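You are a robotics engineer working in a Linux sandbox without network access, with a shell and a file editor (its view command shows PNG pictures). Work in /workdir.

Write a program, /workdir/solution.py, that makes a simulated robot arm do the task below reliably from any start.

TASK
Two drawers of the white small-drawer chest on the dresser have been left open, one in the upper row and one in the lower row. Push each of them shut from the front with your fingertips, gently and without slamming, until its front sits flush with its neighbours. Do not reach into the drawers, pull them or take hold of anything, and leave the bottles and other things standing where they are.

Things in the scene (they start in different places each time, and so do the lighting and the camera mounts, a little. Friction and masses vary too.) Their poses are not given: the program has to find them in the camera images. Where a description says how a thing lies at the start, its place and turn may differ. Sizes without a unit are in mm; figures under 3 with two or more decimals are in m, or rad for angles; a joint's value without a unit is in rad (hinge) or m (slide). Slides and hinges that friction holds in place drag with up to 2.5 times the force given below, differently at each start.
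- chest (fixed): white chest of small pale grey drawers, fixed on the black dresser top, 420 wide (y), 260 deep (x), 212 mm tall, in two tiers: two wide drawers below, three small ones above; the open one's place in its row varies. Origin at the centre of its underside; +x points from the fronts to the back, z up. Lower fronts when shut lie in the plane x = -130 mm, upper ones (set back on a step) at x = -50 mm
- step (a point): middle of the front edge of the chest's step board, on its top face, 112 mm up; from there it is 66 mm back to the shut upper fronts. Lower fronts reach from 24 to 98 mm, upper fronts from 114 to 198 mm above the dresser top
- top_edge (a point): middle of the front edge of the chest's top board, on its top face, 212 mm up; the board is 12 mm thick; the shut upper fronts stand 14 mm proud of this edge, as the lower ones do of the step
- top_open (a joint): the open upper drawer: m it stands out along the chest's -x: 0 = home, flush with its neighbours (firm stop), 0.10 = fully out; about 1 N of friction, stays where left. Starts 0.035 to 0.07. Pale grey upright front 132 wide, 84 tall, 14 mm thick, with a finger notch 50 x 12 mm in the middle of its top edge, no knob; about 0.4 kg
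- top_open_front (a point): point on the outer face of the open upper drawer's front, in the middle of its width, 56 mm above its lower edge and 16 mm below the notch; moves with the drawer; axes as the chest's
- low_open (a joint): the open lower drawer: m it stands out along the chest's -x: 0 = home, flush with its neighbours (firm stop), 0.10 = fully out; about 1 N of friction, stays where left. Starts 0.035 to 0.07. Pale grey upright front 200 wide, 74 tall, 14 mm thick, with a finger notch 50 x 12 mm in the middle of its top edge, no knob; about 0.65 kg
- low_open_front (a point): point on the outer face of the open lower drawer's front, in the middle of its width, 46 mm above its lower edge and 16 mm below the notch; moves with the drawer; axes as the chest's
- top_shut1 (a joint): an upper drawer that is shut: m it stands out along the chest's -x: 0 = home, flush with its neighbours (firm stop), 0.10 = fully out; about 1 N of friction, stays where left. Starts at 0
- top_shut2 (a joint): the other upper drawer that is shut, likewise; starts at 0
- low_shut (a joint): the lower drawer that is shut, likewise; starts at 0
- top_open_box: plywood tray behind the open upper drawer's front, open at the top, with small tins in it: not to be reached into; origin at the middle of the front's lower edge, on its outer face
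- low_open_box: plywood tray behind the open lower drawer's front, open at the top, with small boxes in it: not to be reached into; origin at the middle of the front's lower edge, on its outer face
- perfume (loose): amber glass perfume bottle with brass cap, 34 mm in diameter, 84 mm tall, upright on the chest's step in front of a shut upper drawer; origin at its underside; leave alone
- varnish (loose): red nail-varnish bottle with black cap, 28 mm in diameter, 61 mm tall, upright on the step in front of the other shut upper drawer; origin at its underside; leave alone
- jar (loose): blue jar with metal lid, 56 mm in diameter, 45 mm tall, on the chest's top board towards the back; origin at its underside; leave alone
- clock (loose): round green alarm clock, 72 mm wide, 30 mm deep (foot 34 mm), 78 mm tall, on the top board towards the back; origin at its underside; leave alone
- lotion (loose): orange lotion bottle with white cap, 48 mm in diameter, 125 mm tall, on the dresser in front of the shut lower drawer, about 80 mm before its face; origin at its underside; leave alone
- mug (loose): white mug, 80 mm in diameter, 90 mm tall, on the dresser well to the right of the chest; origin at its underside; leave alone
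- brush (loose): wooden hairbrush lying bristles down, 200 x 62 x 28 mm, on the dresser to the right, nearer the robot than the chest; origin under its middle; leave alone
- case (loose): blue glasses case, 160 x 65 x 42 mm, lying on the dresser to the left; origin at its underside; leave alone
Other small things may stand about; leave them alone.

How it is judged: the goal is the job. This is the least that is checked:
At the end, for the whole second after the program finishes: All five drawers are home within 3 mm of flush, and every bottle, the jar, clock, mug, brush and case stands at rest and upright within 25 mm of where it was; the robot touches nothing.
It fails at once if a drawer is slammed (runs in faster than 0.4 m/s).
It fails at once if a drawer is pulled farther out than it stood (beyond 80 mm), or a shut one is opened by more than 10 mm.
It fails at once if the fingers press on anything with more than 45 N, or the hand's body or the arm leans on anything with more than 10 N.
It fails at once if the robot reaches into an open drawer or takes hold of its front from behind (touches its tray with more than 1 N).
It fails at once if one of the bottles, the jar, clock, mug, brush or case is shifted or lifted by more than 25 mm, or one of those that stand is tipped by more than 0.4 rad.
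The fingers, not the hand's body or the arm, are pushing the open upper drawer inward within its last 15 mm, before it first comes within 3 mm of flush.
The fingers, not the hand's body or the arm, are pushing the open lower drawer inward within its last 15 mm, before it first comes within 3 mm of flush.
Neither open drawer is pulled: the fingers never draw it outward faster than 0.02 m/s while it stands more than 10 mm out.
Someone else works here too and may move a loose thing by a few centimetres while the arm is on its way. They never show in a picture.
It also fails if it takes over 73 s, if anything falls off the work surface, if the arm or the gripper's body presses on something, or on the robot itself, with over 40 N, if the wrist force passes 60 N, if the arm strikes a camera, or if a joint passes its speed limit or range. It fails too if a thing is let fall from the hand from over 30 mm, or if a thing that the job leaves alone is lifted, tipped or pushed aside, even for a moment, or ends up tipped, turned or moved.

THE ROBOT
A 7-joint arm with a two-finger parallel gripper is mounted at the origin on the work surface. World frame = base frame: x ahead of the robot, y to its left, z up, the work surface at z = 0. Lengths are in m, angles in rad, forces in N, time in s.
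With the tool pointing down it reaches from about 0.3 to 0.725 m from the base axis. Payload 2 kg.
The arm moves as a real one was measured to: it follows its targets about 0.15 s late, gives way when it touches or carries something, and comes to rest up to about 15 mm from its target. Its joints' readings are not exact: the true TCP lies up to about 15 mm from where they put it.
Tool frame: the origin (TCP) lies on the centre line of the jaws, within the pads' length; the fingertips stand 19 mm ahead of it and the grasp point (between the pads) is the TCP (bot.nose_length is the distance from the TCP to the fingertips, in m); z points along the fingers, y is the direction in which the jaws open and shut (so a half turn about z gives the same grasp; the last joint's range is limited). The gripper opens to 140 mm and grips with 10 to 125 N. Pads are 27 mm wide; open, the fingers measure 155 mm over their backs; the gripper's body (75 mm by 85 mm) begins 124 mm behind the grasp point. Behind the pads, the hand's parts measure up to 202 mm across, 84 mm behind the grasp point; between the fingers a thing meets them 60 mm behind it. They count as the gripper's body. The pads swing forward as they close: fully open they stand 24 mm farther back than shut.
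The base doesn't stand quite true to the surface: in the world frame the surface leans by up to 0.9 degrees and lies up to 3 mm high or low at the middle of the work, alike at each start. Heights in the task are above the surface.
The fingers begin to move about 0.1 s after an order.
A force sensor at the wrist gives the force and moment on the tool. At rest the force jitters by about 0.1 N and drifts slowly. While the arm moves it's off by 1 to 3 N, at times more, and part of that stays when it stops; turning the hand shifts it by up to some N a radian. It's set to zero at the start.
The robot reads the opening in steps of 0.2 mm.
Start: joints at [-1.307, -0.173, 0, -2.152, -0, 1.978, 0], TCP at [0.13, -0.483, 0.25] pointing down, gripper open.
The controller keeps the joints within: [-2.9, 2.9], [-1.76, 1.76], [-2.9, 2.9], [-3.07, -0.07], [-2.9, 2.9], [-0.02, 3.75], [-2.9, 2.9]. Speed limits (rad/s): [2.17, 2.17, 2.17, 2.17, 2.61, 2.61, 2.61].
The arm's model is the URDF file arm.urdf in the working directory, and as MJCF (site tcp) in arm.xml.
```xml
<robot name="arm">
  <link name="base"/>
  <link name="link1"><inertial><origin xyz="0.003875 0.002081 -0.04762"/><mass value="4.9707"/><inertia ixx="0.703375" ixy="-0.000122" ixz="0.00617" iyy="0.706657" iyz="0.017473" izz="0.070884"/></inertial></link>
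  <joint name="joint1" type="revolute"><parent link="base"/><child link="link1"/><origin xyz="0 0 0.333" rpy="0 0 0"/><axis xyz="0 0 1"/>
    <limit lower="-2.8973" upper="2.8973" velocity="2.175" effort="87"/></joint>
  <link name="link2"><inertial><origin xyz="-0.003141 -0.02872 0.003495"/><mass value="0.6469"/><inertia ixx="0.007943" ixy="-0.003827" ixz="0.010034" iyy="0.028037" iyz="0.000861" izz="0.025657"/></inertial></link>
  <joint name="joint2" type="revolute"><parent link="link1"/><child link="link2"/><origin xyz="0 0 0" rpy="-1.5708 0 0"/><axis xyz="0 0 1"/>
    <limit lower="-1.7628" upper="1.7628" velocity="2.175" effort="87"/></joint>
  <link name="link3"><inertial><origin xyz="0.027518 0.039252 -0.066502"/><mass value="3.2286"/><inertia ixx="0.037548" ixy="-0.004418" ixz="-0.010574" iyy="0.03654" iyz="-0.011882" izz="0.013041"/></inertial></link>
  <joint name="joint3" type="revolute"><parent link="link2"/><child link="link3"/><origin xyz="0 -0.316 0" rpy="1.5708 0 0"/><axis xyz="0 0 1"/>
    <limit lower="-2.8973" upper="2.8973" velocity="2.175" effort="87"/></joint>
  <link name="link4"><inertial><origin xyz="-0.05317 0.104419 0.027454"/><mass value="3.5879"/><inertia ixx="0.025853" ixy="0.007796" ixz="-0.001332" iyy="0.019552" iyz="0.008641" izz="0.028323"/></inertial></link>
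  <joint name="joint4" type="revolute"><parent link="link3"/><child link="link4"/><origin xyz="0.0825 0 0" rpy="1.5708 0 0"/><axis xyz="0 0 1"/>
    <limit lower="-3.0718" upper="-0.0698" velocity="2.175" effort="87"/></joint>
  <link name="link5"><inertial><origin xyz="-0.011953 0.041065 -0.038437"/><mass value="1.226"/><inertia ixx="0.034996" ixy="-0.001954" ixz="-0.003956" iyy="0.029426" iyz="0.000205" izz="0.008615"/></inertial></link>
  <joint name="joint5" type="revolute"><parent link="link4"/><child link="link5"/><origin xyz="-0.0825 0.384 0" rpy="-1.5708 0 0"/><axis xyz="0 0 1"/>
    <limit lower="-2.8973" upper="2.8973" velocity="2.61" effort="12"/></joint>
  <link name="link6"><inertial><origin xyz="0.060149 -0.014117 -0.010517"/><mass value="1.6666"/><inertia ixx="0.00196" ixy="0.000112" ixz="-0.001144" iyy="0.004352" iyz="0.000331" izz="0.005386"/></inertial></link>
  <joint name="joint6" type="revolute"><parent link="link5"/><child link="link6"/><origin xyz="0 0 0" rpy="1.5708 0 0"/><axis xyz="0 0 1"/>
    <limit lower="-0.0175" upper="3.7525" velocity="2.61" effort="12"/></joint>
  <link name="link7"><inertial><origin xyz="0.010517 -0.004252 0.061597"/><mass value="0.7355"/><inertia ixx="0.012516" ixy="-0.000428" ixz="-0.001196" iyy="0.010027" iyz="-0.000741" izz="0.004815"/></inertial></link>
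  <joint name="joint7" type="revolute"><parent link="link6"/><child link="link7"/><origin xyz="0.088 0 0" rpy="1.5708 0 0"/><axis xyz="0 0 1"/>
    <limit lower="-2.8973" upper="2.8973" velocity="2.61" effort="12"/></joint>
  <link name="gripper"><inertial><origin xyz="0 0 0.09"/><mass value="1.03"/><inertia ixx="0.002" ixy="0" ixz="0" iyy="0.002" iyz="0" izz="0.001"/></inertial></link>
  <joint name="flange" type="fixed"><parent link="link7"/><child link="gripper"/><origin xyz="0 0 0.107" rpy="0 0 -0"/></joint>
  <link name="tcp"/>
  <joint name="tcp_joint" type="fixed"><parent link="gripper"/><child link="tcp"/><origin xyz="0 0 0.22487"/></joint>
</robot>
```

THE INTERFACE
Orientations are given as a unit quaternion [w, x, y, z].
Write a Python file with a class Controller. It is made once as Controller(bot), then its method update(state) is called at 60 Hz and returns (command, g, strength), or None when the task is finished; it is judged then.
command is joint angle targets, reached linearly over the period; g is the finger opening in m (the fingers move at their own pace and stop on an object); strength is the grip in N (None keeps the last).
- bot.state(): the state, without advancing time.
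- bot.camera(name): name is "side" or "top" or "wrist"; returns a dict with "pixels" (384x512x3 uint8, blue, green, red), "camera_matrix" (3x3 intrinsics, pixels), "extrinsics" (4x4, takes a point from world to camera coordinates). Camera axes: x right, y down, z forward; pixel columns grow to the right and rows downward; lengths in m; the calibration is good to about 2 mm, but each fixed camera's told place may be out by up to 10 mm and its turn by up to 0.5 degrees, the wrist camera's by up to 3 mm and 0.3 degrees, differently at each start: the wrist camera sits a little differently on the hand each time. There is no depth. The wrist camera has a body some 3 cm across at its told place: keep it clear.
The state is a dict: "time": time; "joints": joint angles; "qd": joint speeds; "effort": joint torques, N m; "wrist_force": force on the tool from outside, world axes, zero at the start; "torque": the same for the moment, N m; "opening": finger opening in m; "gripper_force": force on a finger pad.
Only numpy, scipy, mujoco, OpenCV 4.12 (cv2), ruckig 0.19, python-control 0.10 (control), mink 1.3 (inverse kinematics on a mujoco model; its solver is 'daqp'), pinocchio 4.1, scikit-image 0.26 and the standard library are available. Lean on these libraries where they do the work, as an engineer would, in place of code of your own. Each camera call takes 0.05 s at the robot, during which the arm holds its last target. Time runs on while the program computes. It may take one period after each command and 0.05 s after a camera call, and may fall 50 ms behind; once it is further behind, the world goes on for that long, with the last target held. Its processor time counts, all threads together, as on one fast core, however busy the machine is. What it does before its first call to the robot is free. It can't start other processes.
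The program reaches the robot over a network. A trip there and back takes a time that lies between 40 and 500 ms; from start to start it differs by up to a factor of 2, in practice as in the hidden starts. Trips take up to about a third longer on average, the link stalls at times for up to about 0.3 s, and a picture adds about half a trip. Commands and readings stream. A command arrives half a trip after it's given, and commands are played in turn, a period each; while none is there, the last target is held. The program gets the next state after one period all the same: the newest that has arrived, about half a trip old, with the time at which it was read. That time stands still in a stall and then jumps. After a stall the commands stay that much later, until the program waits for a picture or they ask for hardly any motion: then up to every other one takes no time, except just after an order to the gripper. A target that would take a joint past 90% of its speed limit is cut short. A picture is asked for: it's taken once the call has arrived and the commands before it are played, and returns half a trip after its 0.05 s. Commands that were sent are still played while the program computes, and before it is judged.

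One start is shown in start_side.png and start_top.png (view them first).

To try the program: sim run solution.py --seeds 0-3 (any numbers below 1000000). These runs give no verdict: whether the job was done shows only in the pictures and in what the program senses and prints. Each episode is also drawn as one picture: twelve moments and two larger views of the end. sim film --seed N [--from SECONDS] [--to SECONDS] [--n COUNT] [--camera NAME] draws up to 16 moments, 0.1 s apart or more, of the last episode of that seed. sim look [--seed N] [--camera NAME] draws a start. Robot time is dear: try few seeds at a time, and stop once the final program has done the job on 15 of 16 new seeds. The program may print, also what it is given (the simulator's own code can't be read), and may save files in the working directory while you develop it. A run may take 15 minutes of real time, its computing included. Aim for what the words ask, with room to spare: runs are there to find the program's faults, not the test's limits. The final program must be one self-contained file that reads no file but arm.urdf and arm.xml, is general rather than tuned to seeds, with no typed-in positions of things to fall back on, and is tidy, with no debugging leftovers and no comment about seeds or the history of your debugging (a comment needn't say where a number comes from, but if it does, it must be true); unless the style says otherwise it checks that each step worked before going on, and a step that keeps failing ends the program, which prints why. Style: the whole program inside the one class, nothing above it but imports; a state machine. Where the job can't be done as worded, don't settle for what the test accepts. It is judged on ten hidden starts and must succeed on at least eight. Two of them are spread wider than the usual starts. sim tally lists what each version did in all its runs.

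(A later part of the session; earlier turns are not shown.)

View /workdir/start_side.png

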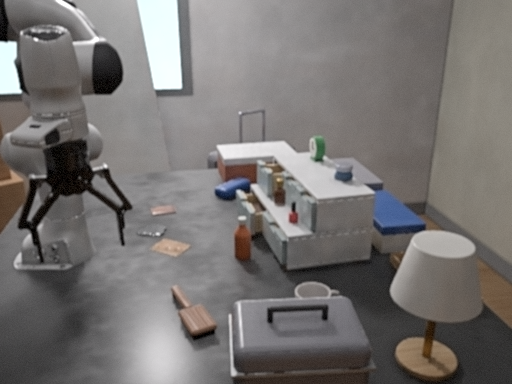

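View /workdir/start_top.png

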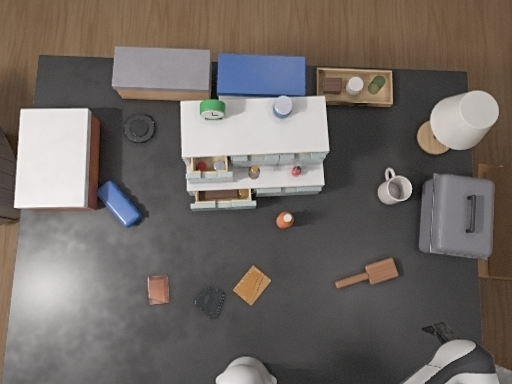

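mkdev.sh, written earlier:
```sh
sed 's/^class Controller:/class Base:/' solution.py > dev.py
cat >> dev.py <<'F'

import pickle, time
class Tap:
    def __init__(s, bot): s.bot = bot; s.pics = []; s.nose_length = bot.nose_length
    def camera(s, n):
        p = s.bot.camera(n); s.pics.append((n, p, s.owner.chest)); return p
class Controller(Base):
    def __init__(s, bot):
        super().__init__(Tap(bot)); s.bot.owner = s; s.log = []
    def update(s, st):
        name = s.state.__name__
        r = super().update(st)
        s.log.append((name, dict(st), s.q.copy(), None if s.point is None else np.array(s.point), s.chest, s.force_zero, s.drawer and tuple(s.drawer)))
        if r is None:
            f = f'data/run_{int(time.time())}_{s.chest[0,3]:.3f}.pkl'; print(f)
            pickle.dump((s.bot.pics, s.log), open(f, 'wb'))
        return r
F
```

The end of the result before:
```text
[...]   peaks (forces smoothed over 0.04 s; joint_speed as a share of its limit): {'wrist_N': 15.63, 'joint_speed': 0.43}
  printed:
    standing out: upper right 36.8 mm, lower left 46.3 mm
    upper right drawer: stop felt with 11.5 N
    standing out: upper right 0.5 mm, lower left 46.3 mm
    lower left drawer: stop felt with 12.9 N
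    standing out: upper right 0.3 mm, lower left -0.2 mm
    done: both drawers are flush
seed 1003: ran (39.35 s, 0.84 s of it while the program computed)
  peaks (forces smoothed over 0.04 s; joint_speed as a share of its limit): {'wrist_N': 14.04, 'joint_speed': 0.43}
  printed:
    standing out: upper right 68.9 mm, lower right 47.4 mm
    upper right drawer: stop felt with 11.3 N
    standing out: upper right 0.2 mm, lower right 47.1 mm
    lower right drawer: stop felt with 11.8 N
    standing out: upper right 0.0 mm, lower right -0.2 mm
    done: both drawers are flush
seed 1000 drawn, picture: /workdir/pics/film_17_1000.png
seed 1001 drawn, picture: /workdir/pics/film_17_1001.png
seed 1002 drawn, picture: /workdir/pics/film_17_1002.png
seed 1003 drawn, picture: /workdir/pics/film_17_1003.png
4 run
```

```bash
cd /workdir; cat > cmp.py <<'E'
import sys,glob,subprocess,cv2,numpy as np
rows=[]
for s in sys.argv[1:]:
    p=subprocess.check_output(['sim','look','--seed',s,'--camera','top'],text=True).split()[-1]
    f=cv2.imread(sorted(glob.glob(f'pics/film_*_{s}.png'))[-1]);a=cv2.resize(cv2.imread(p),(600,450),interpolation=cv2.INTER_CUBIC);e=f[675:1125,600:];w=f[675:1125,:600]
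    ga,ge=[cv2.cvtColor(x,cv2.COLOR_BGR2GRAY) for x in (a,e)]
    d=np.dstack([ga,ga,ge]);cv2.putText(a,s,(30,90),0,.8,(0,255,255),2)
    rows.append(np.hstack([a[50:400,20:580],d[50:400,20:580],cv2.resize(w[0:290,20:580],None,fx=350/290,fy=350/290)]))
cv2.imwrite('m.png',np.vstack(rows))
E
python cmp.py 1000 1001 1002 1003
```

View /workdir/m.png

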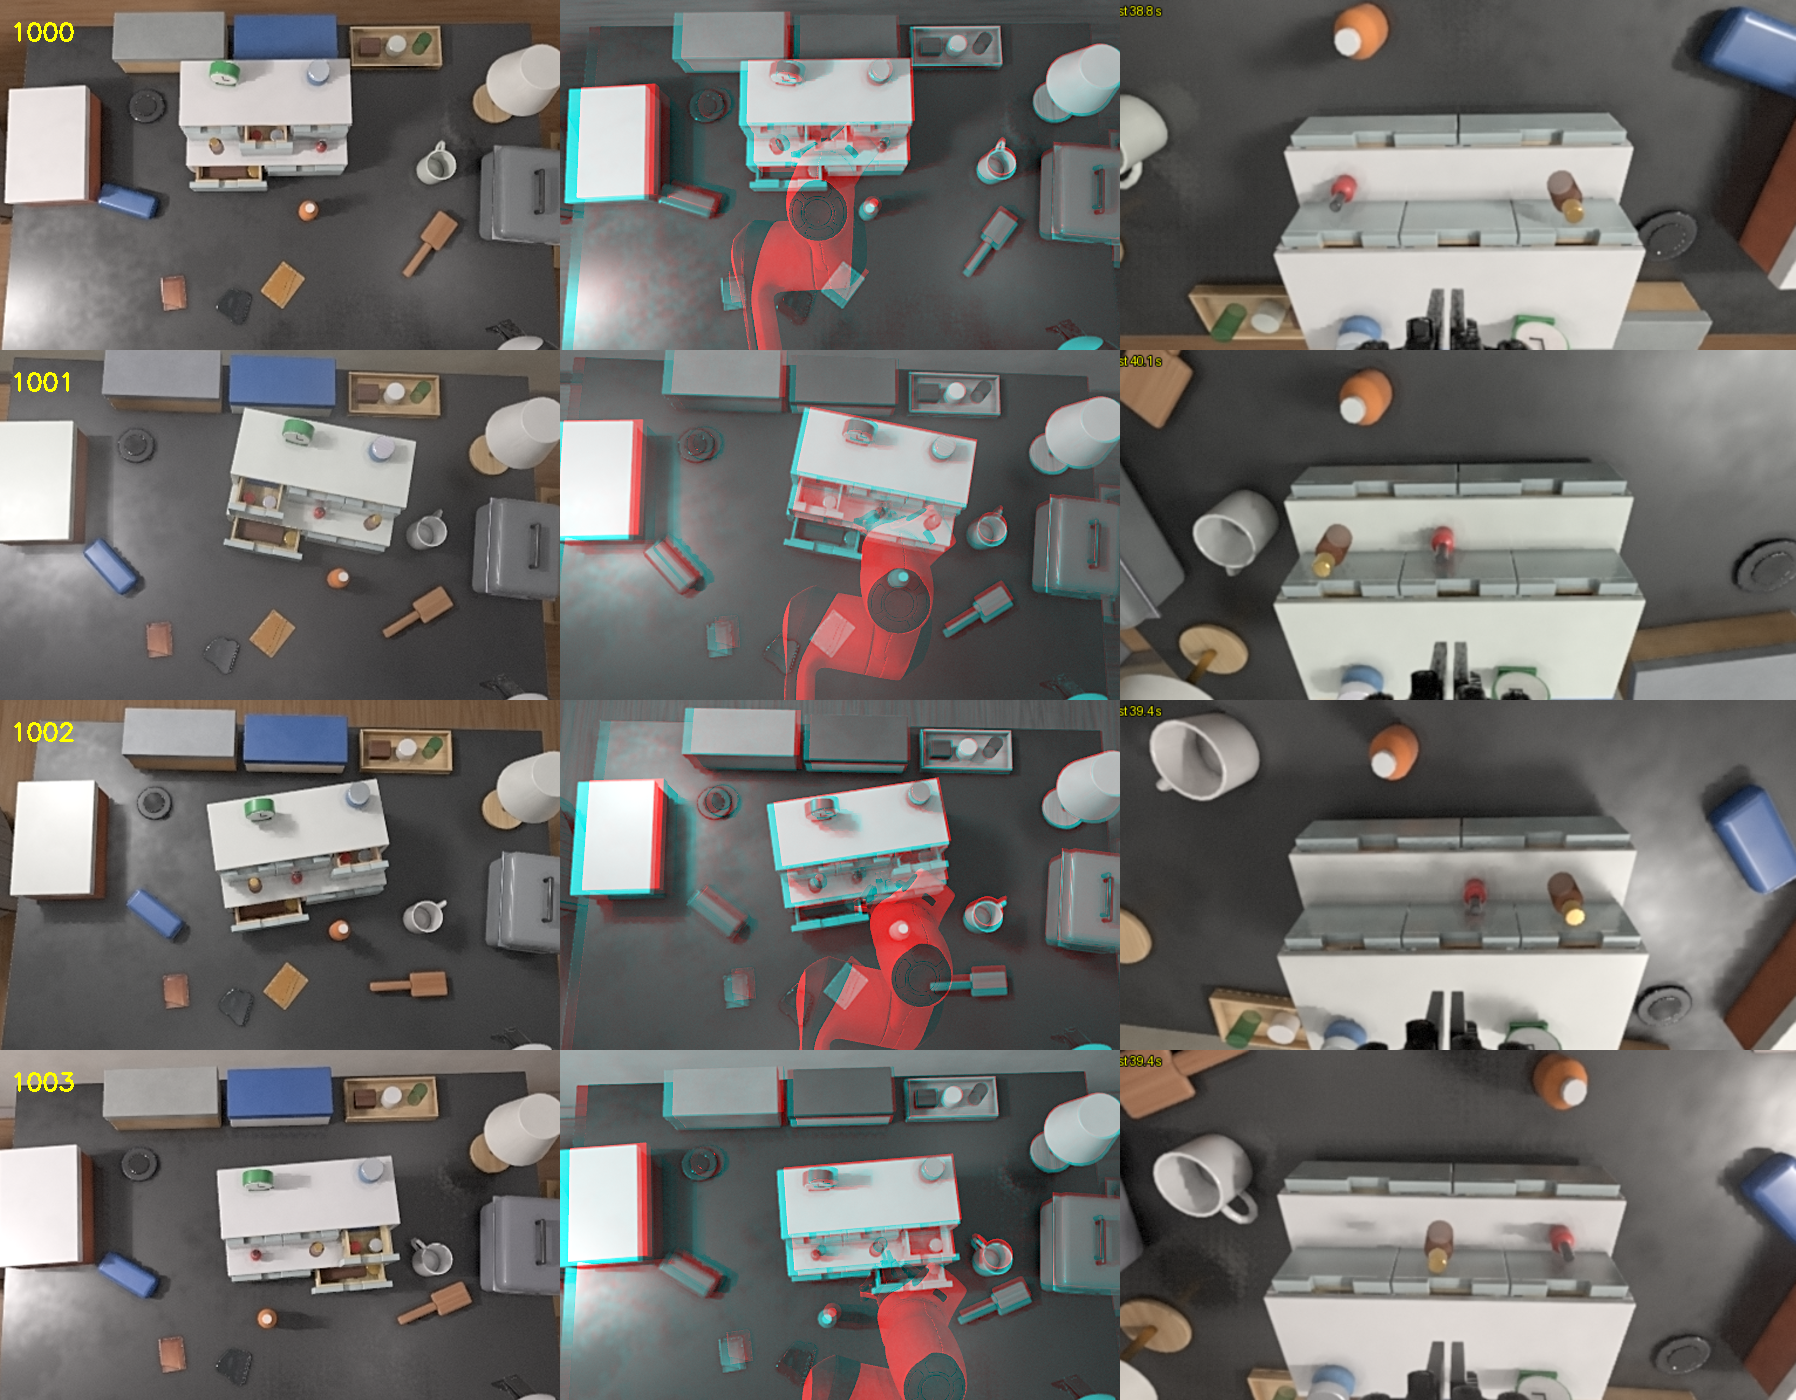

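```bash
cd /workdir; sim run solution.py --seeds 1004-1007 | grep -v drawn; python cmp.py 1004 1005 1006 1007
```

View /workdir/m.png

```text
seed 1004: ran (38.18 s, 0.84 s of it while the program computed)
  peaks (forces smoothed over 0.04 s; joint_speed as a share of its limit): {'wrist_N': 13.65, 'joint_speed': 0.41}
  printed:
    standing out: upper middle 35.7 mm, lower right 61.4 mm
    upper middle drawer: stop felt with 11.9 N
    standing out: upper middle 0.0 mm, lower right 61.4 mm
    lower right drawer: stop felt with 11.6 N
    standing out: upper middle -0.1 mm, lower right 0.3 mm
    done: both drawers are flush
seed 1005: ran (40.48 s, 0.94 s of it while the program computed)
  peaks (forces smoothed over 0.04 s; joint_speed as a share of its limit): {'wrist_N': 13.4, 'joint_speed': 0.44}
  printed:
    standing out: upper right 42.5 mm, lower right 68.3 mm
    upper right drawer: stop felt with 10.7 N
    standing out: upper right 0.4 mm, lower right 68.0 mm
    lower right drawer: stop felt with 11.3 N
    standing out: upper right 0.2 mm, lower right -0.2 mm
    done: both drawers are flush
seed 1006: ran (39.78 s, 0.88 s of it while the program computed)
  peaks (forces smoothed over 0.04 s; joint_speed as a share of its limit): {'wrist_N': 12.81, 'joint_speed': 0.42}
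  printed:
    standing out: upper right 35.6 mm, lower left 68.7 mm
    upper right drawer: stop felt with 10.6 N
    standing out: upper right 0.0 mm, lower left 68.7 mm
    lower left drawer: stop felt with 10.7 N
    standing out: upper right 0.2 mm, lower left 0.2 mm
    done: both drawers are flush
seed 1007: ran (38.43 s, 0.91 s of it while the program computed)
  peaks (forces smoothed over 0.04 s; joint_speed as a share of its limit): {'wrist_N': 12.37, 'joint_speed': 0.42}
  printed:
    standing out: upper left 63.8 mm, lower left 63.1 mm
    upper left drawer: stop felt with 11.1 N
    standing out: upper left 1.2 mm, lower left 63.1 mm
    lower left drawer: stop felt with 11.0 N
    standing out: upper left 0.6 mm, lower left 0.1 mm
    done: both drawers are flush
4 run
```

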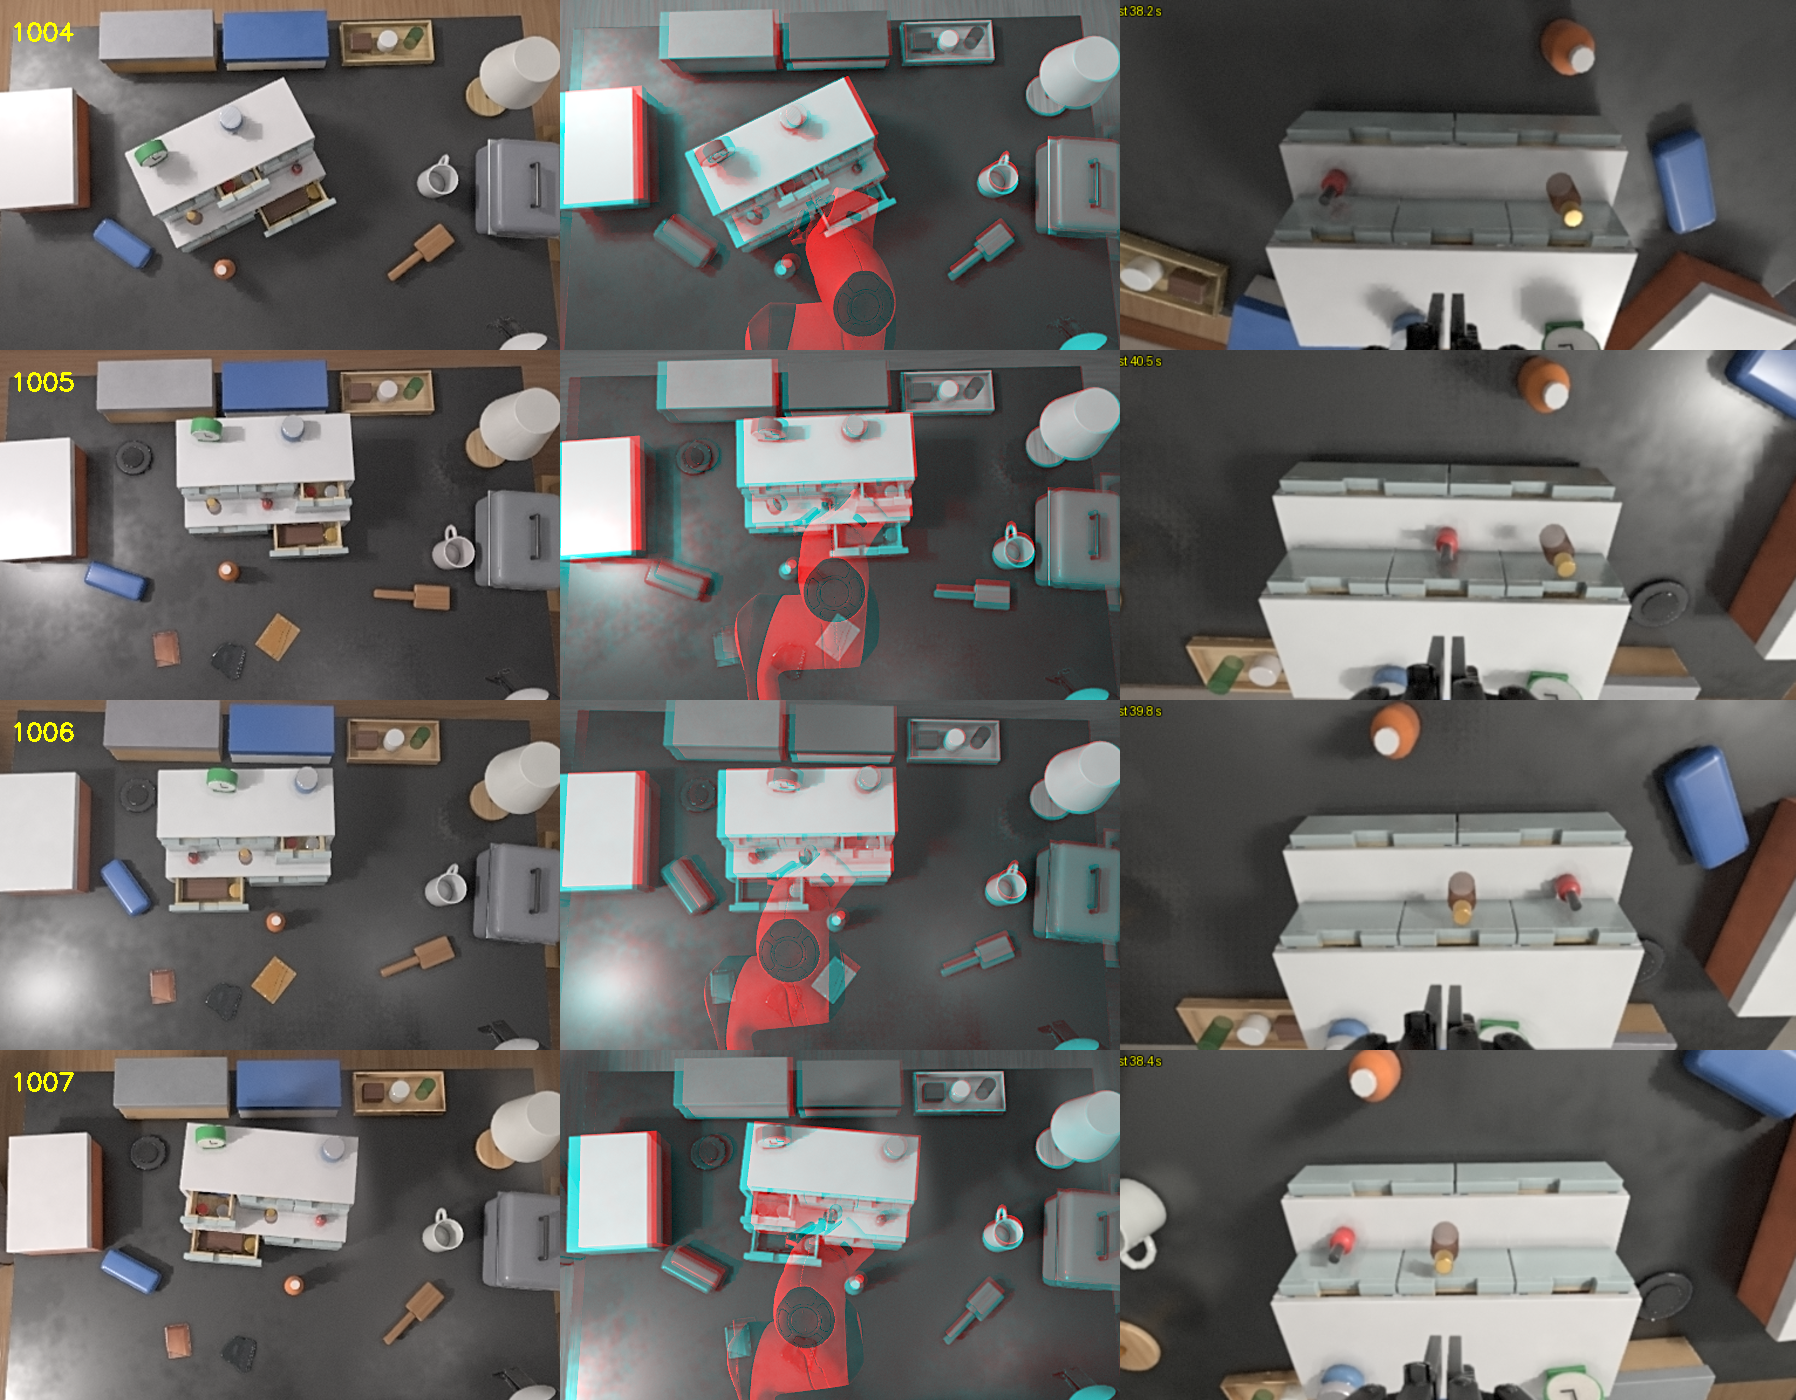

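```bash
cd /workdir; sim run solution.py --seeds 1008-1011 | grep -v drawn; python cmp.py 1008 1009 1010 1011
```

View /workdir/m.png

```text
seed 1008: ran (40.58 s, 0.86 s of it while the program computed)
  peaks (forces smoothed over 0.04 s; joint_speed as a share of its limit): {'wrist_N': 12.78, 'joint_speed': 0.49}
  printed:
    standing out: upper right 63.3 mm, lower right 68.7 mm
    upper right drawer: stop felt with 10.6 N
    standing out: upper right -0.1 mm, lower right 69.1 mm
    lower right drawer: stop felt with 11.0 N
    standing out: upper right 0.2 mm, lower right -0.3 mm
    done: both drawers are flush
seed 1009: ran (37.3 s, 0.85 s of it while the program computed)
  peaks (forces smoothed over 0.04 s; joint_speed as a share of its limit): {'wrist_N': 13.0, 'joint_speed': 0.44}
  printed:
    standing out: upper right 52.8 mm, lower right 35.9 mm
    upper right drawer: stop felt with 10.6 N
    standing out: upper right -0.3 mm, lower right 36.0 mm
    lower right drawer: stop felt with 11.0 N
    standing out: upper right -0.0 mm, lower right -0.4 mm
    done: both drawers are flush
seed 1010: ran (39.33 s, 0.92 s of it while the program computed)
  peaks (forces smoothed over 0.04 s; joint_speed as a share of its limit): {'wrist_N': 14.44, 'joint_speed': 0.41}
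  printed:
    standing out: upper left 60.0 mm, lower right 41.3 mm
    upper left drawer: stop felt with 12.8 N
    standing out: upper left -0.0 mm, lower right 40.9 mm
    lower right drawer: stop felt with 11.7 N
    standing out: upper left -0.3 mm, lower right -0.1 mm
    done: both drawers are flush
seed 1011: ran (39.73 s, 0.82 s of it while the program computed)
  peaks (forces smoothed over 0.04 s; joint_speed as a share of its limit): {'wrist_N': 12.76, 'joint_speed': 0.42}
  printed:
    standing out: upper left 50.4 mm, lower right 65.2 mm
    upper left drawer: stop felt with 11.1 N
    standing out: upper left -0.1 mm, lower right 65.1 mm
    lower right drawer: stop felt with 11.0 N
    standing out: upper left 0.2 mm, lower right -0.2 mm
    done: both drawers are flush
4 run
```

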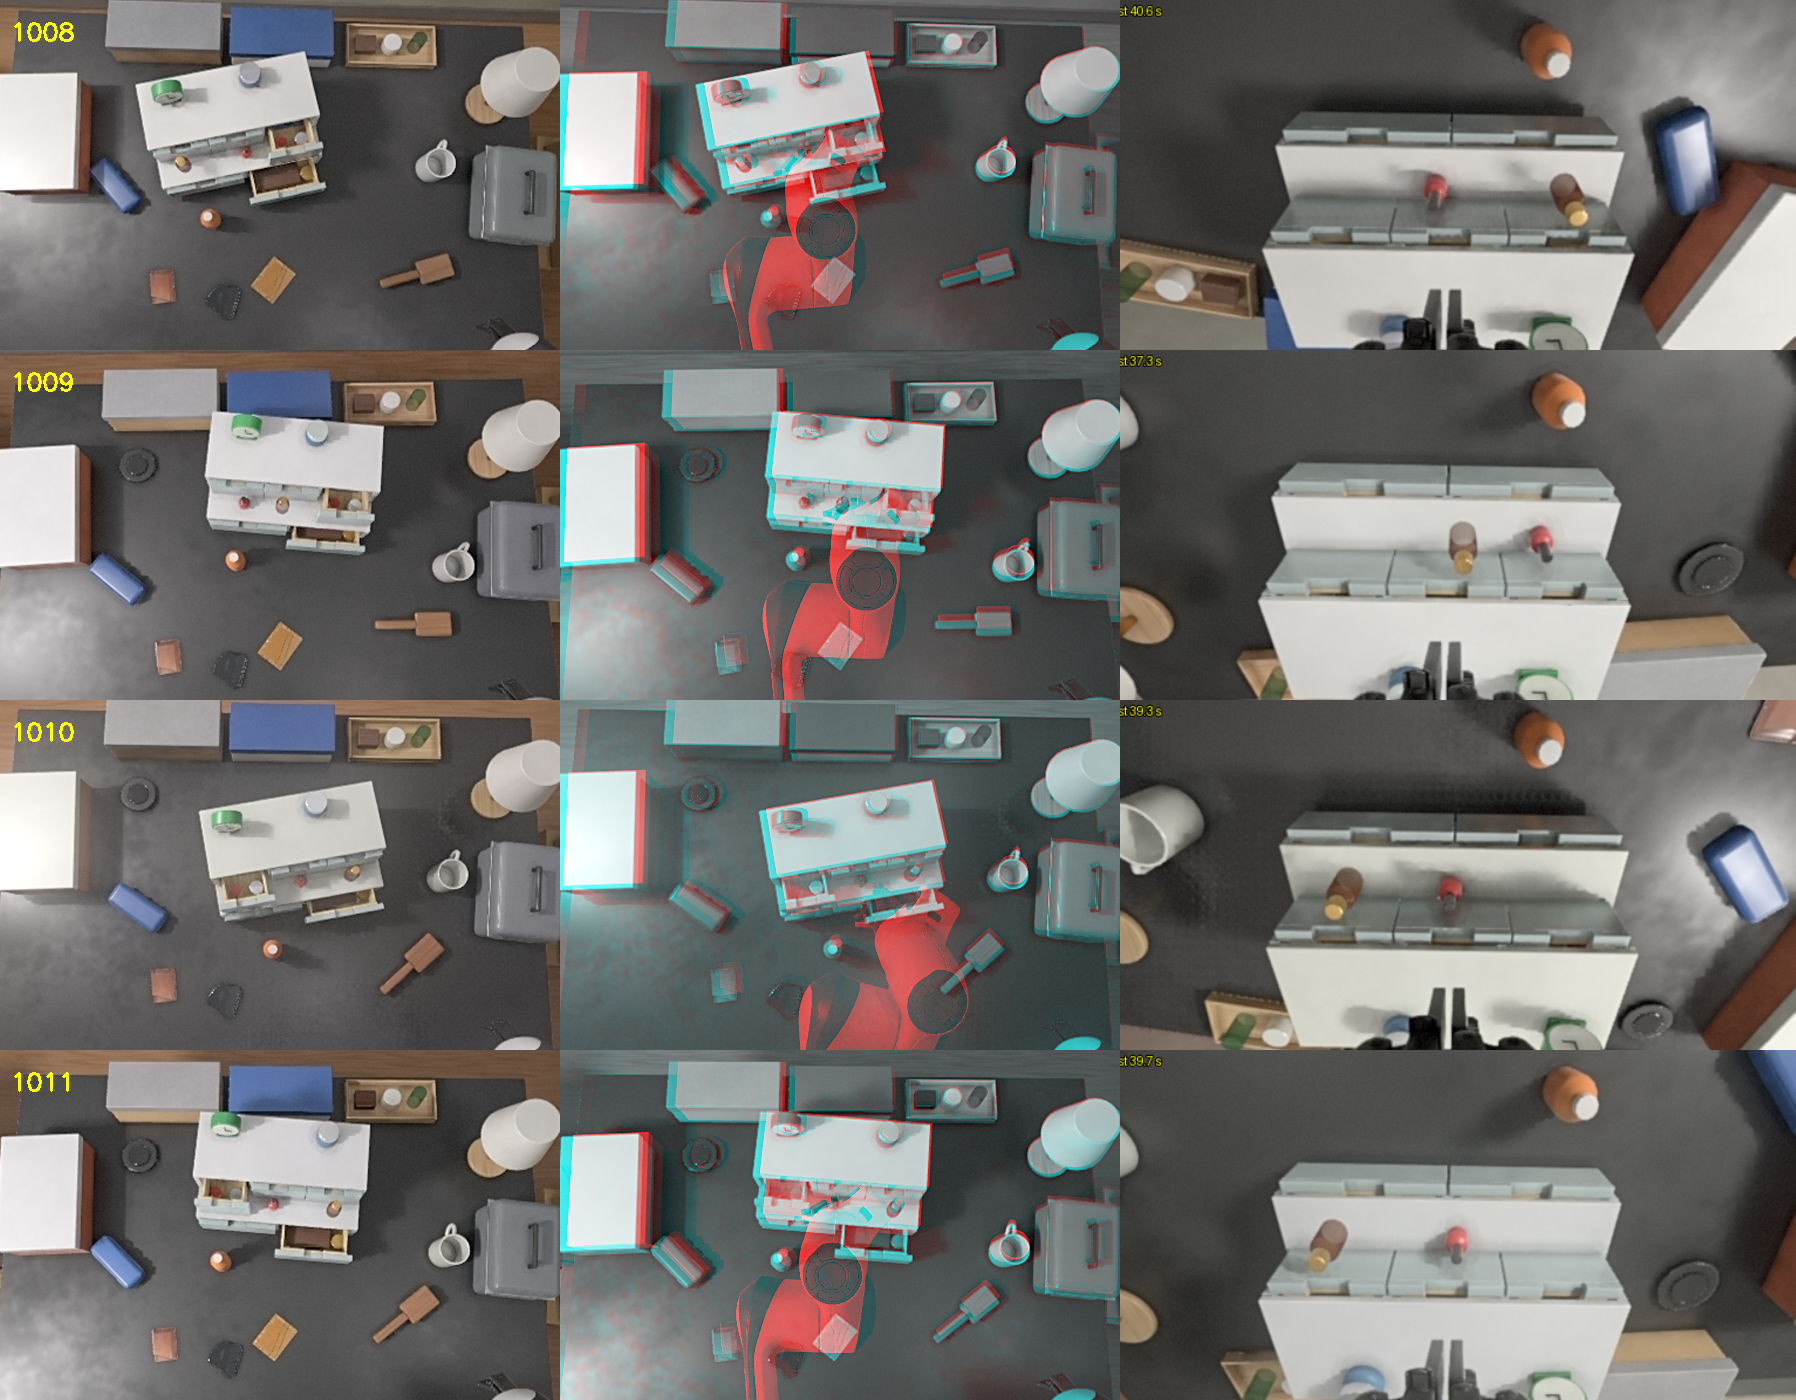

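```bash
cd /workdir; sim run solution.py --seeds 1012-1015 | grep -v drawn; python cmp.py 1012 1013 1014 1015; sim tally
```

View /workdir/m.png

```text
seed 1012: ran (41.13 s, 0.81 s of it while the program computed)
  peaks (forces smoothed over 0.04 s; joint_speed as a share of its limit): {'wrist_N': 12.54, 'joint_speed': 0.43}
  printed:
    standing out: upper right 46.4 mm, lower left 61.6 mm
    upper right drawer: stop felt with 11.2 N
    standing out: upper right 0.3 mm, lower left 61.3 mm
    lower left drawer: stop felt with 10.6 N
    standing out: upper right 0.5 mm, lower left 0.0 mm
    done: both drawers are flush
seed 1013: ran (37.31 s, 0.79 s of it while the program computed)
  peaks (forces smoothed over 0.04 s; joint_speed as a share of its limit): {'wrist_N': 12.55, 'joint_speed': 0.42}
  printed:
    standing out: upper middle 55.5 mm, lower left 43.8 mm
    upper middle drawer: stop felt with 10.5 N
    standing out: upper middle 0.2 mm, lower left 43.8 mm
    lower left drawer: stop felt with 11.0 N
    standing out: upper middle -0.1 mm, lower left 0.4 mm
    done: both drawers are flush
seed 1014: ran (36.38 s, 0.82 s of it while the program computed)
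  peaks (forces smoothed over 0.04 s; joint_speed as a share of its limit): {'wrist_N': 12.95, 'joint_speed': 0.42}
  printed:
    standing out: upper middle 68.1 mm, lower left 38.0 mm
    upper middle drawer: stop felt with 11.4 N
    standing out: upper middle 0.1 mm, lower left 38.0 mm
    lower left drawer: stop felt with 11.3 N
    standing out: upper middle 0.1 mm, lower left 0.3 mm
    done: both drawers are flush
seed 1015: ran (39.79 s, 0.86 s of it while the program computed)
  peaks (forces smoothed over 0.04 s; joint_speed as a share of its limit): {'wrist_N': 13.95, 'joint_speed': 0.42}
  printed:
    standing out: upper left 62.3 mm, lower right 41.8 mm
    upper left drawer: stop felt with 12.0 N
    standing out: upper left 0.4 mm, lower right 41.7 mm
    lower right drawer: stop felt with 12.1 N
    standing out: upper left -0.0 mm, lower right -0.2 mm
    done: both drawers are flush
4 run
version 1, probe0.py: 2 runs, on seeds 0-1; peak wrist force 0 N, highest fall 0 mm, largest shift of a thing to be left alone 0 mm
version 2, probe1.py: 3 runs, on seeds 1,116,121; peak wrist force 3 N, highest fall 0 mm, largest shift of a thing to be left alone 0 mm
version 3, dev.py: 4 runs, on seeds 1,116,121,129; peak wrist force 15 N, highest fall 0 mm, largest shift of a thing to be left alone 0 mm
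version 4, dev.py: 3 runs, on seeds 141,145,185; peak wrist force 13 N, highest fall 0 mm, largest shift of a thing to be left alone 0 mm
version 5, dev2.py: 1 runs, on seeds 116; peak wrist force 13 N, highest fall 0 mm, largest shift of a thing to be left alone 0 mm
version 6, solution.py as it stands: 16 runs, on seeds 1000-1015; peak wrist force 16 N, highest fall 0 mm, largest shift of a thing to be left alone 0 mm
```

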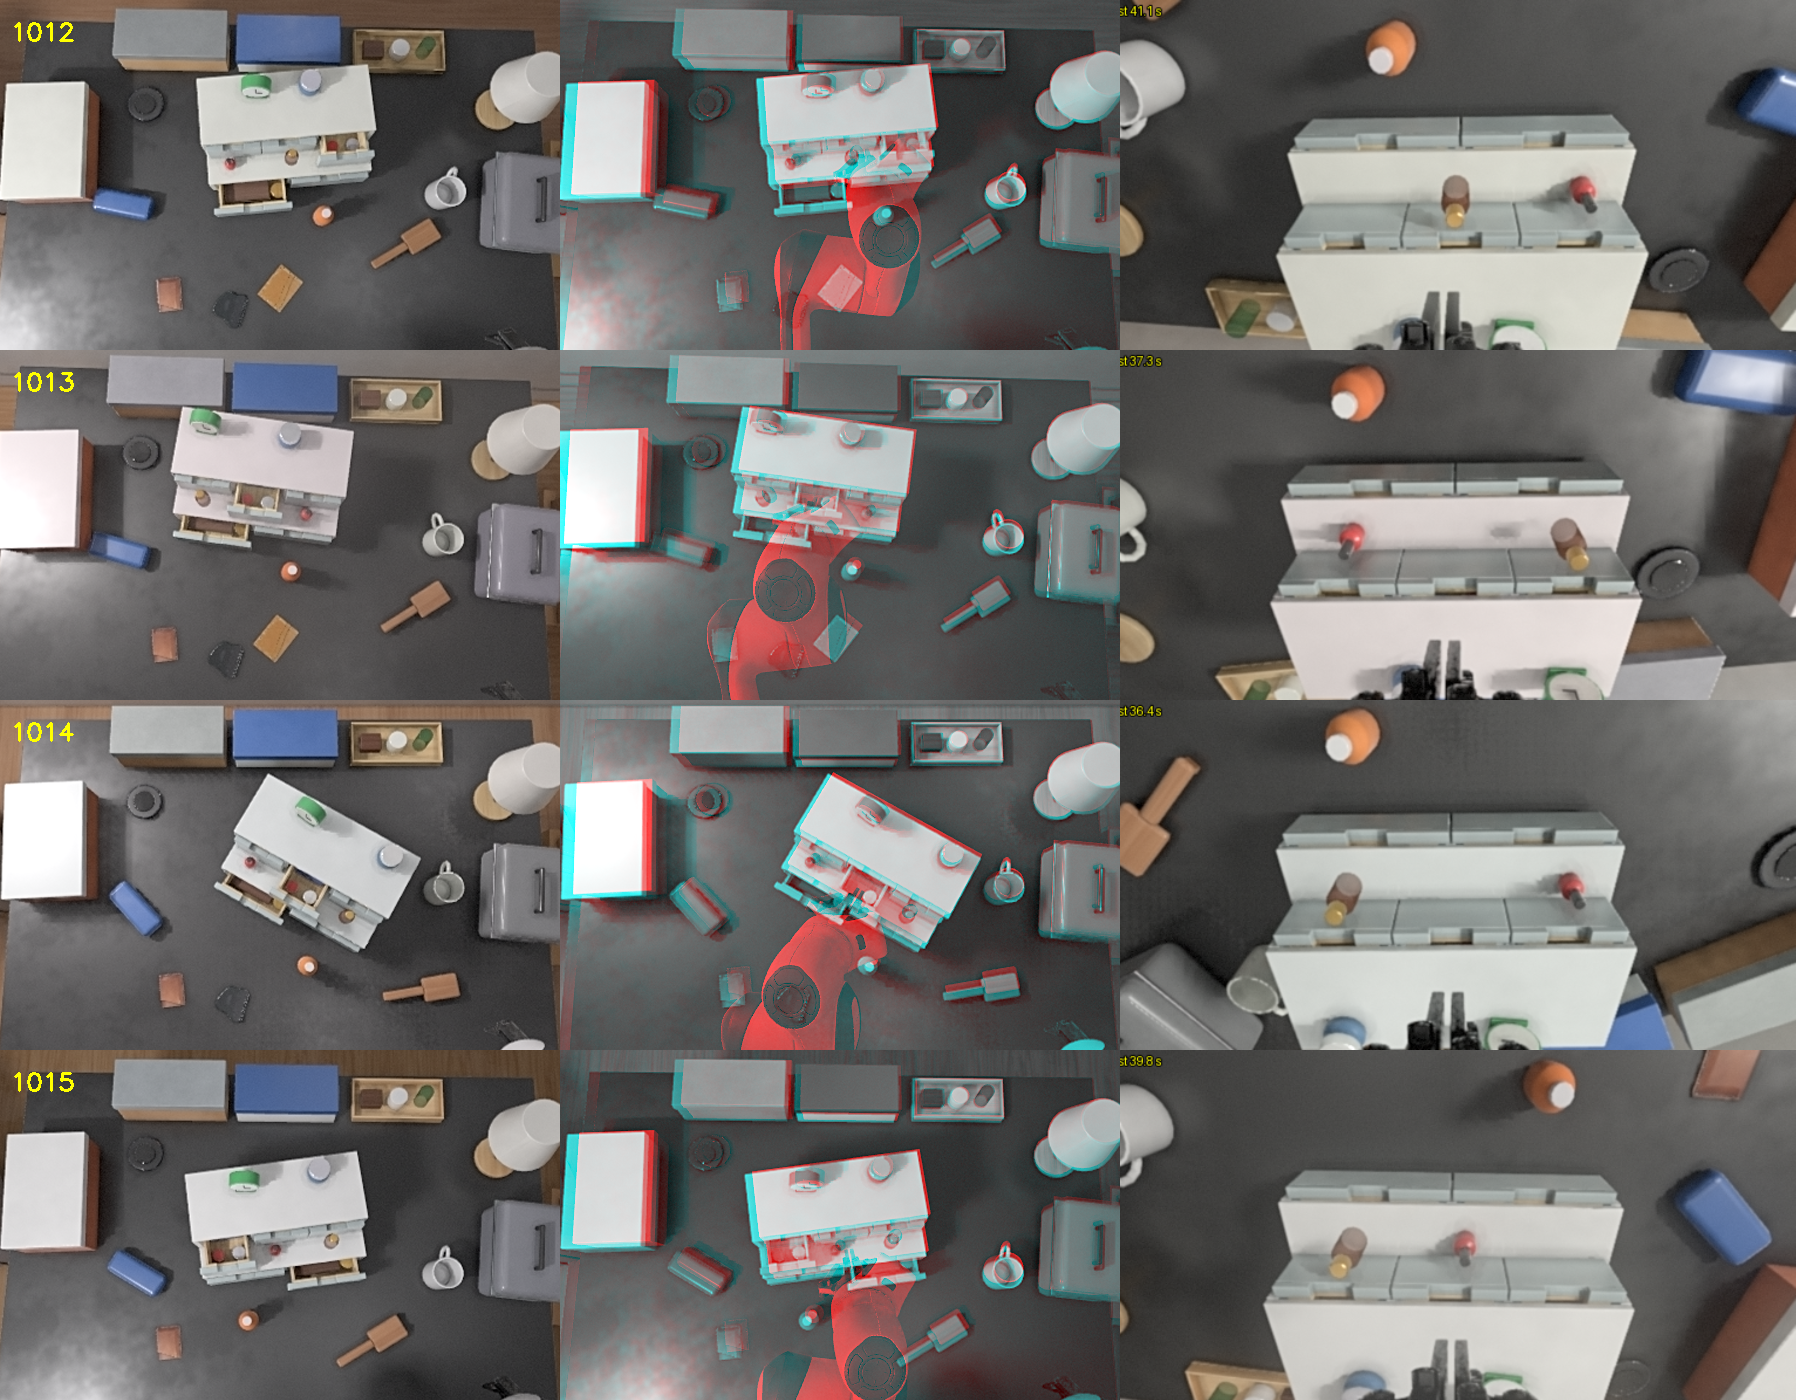

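```bash
cd /workdir; rm -rf data looks __pycache__ m.png m2.png probe0.py probe1.py dev.py dev2.py mkdev.sh coarse.py kin.py vis.py v1.py v2.py v3.py v4.py t_*.py tr.py ev.py cmp.py; ls; sim tally solution.py
```

```text
arm.urdf
arm.xml
pics
solution.py
start_side.png
start_top.png
version 1, probe0.py: 2 runs, on seeds 0-1; peak wrist force 0 N, highest fall 0 mm, largest shift of a thing to be left alone 0 mm
version 2, probe1.py: 3 runs, on seeds 1,116,121; peak wrist force 3 N, highest fall 0 mm, largest shift of a thing to be left alone 0 mm
version 3, dev.py: 4 runs, on seeds 1,116,121,129; peak wrist force 15 N, highest fall 0 mm, largest shift of a thing to be left alone 0 mm
version 4, dev.py: 3 runs, on seeds 141,145,185; peak wrist force 13 N, highest fall 0 mm, largest shift of a thing to be left alone 0 mm
version 5, dev2.py: 1 runs, on seeds 116; peak wrist force 13 N, highest fall 0 mm, largest shift of a thing to be left alone 0 mm
version 6, solution.py as it stands: 16 runs, on seeds 1000-1015; peak wrist force 16 N, highest fall 0 mm, largest shift of a thing to be left alone 0 mm
```

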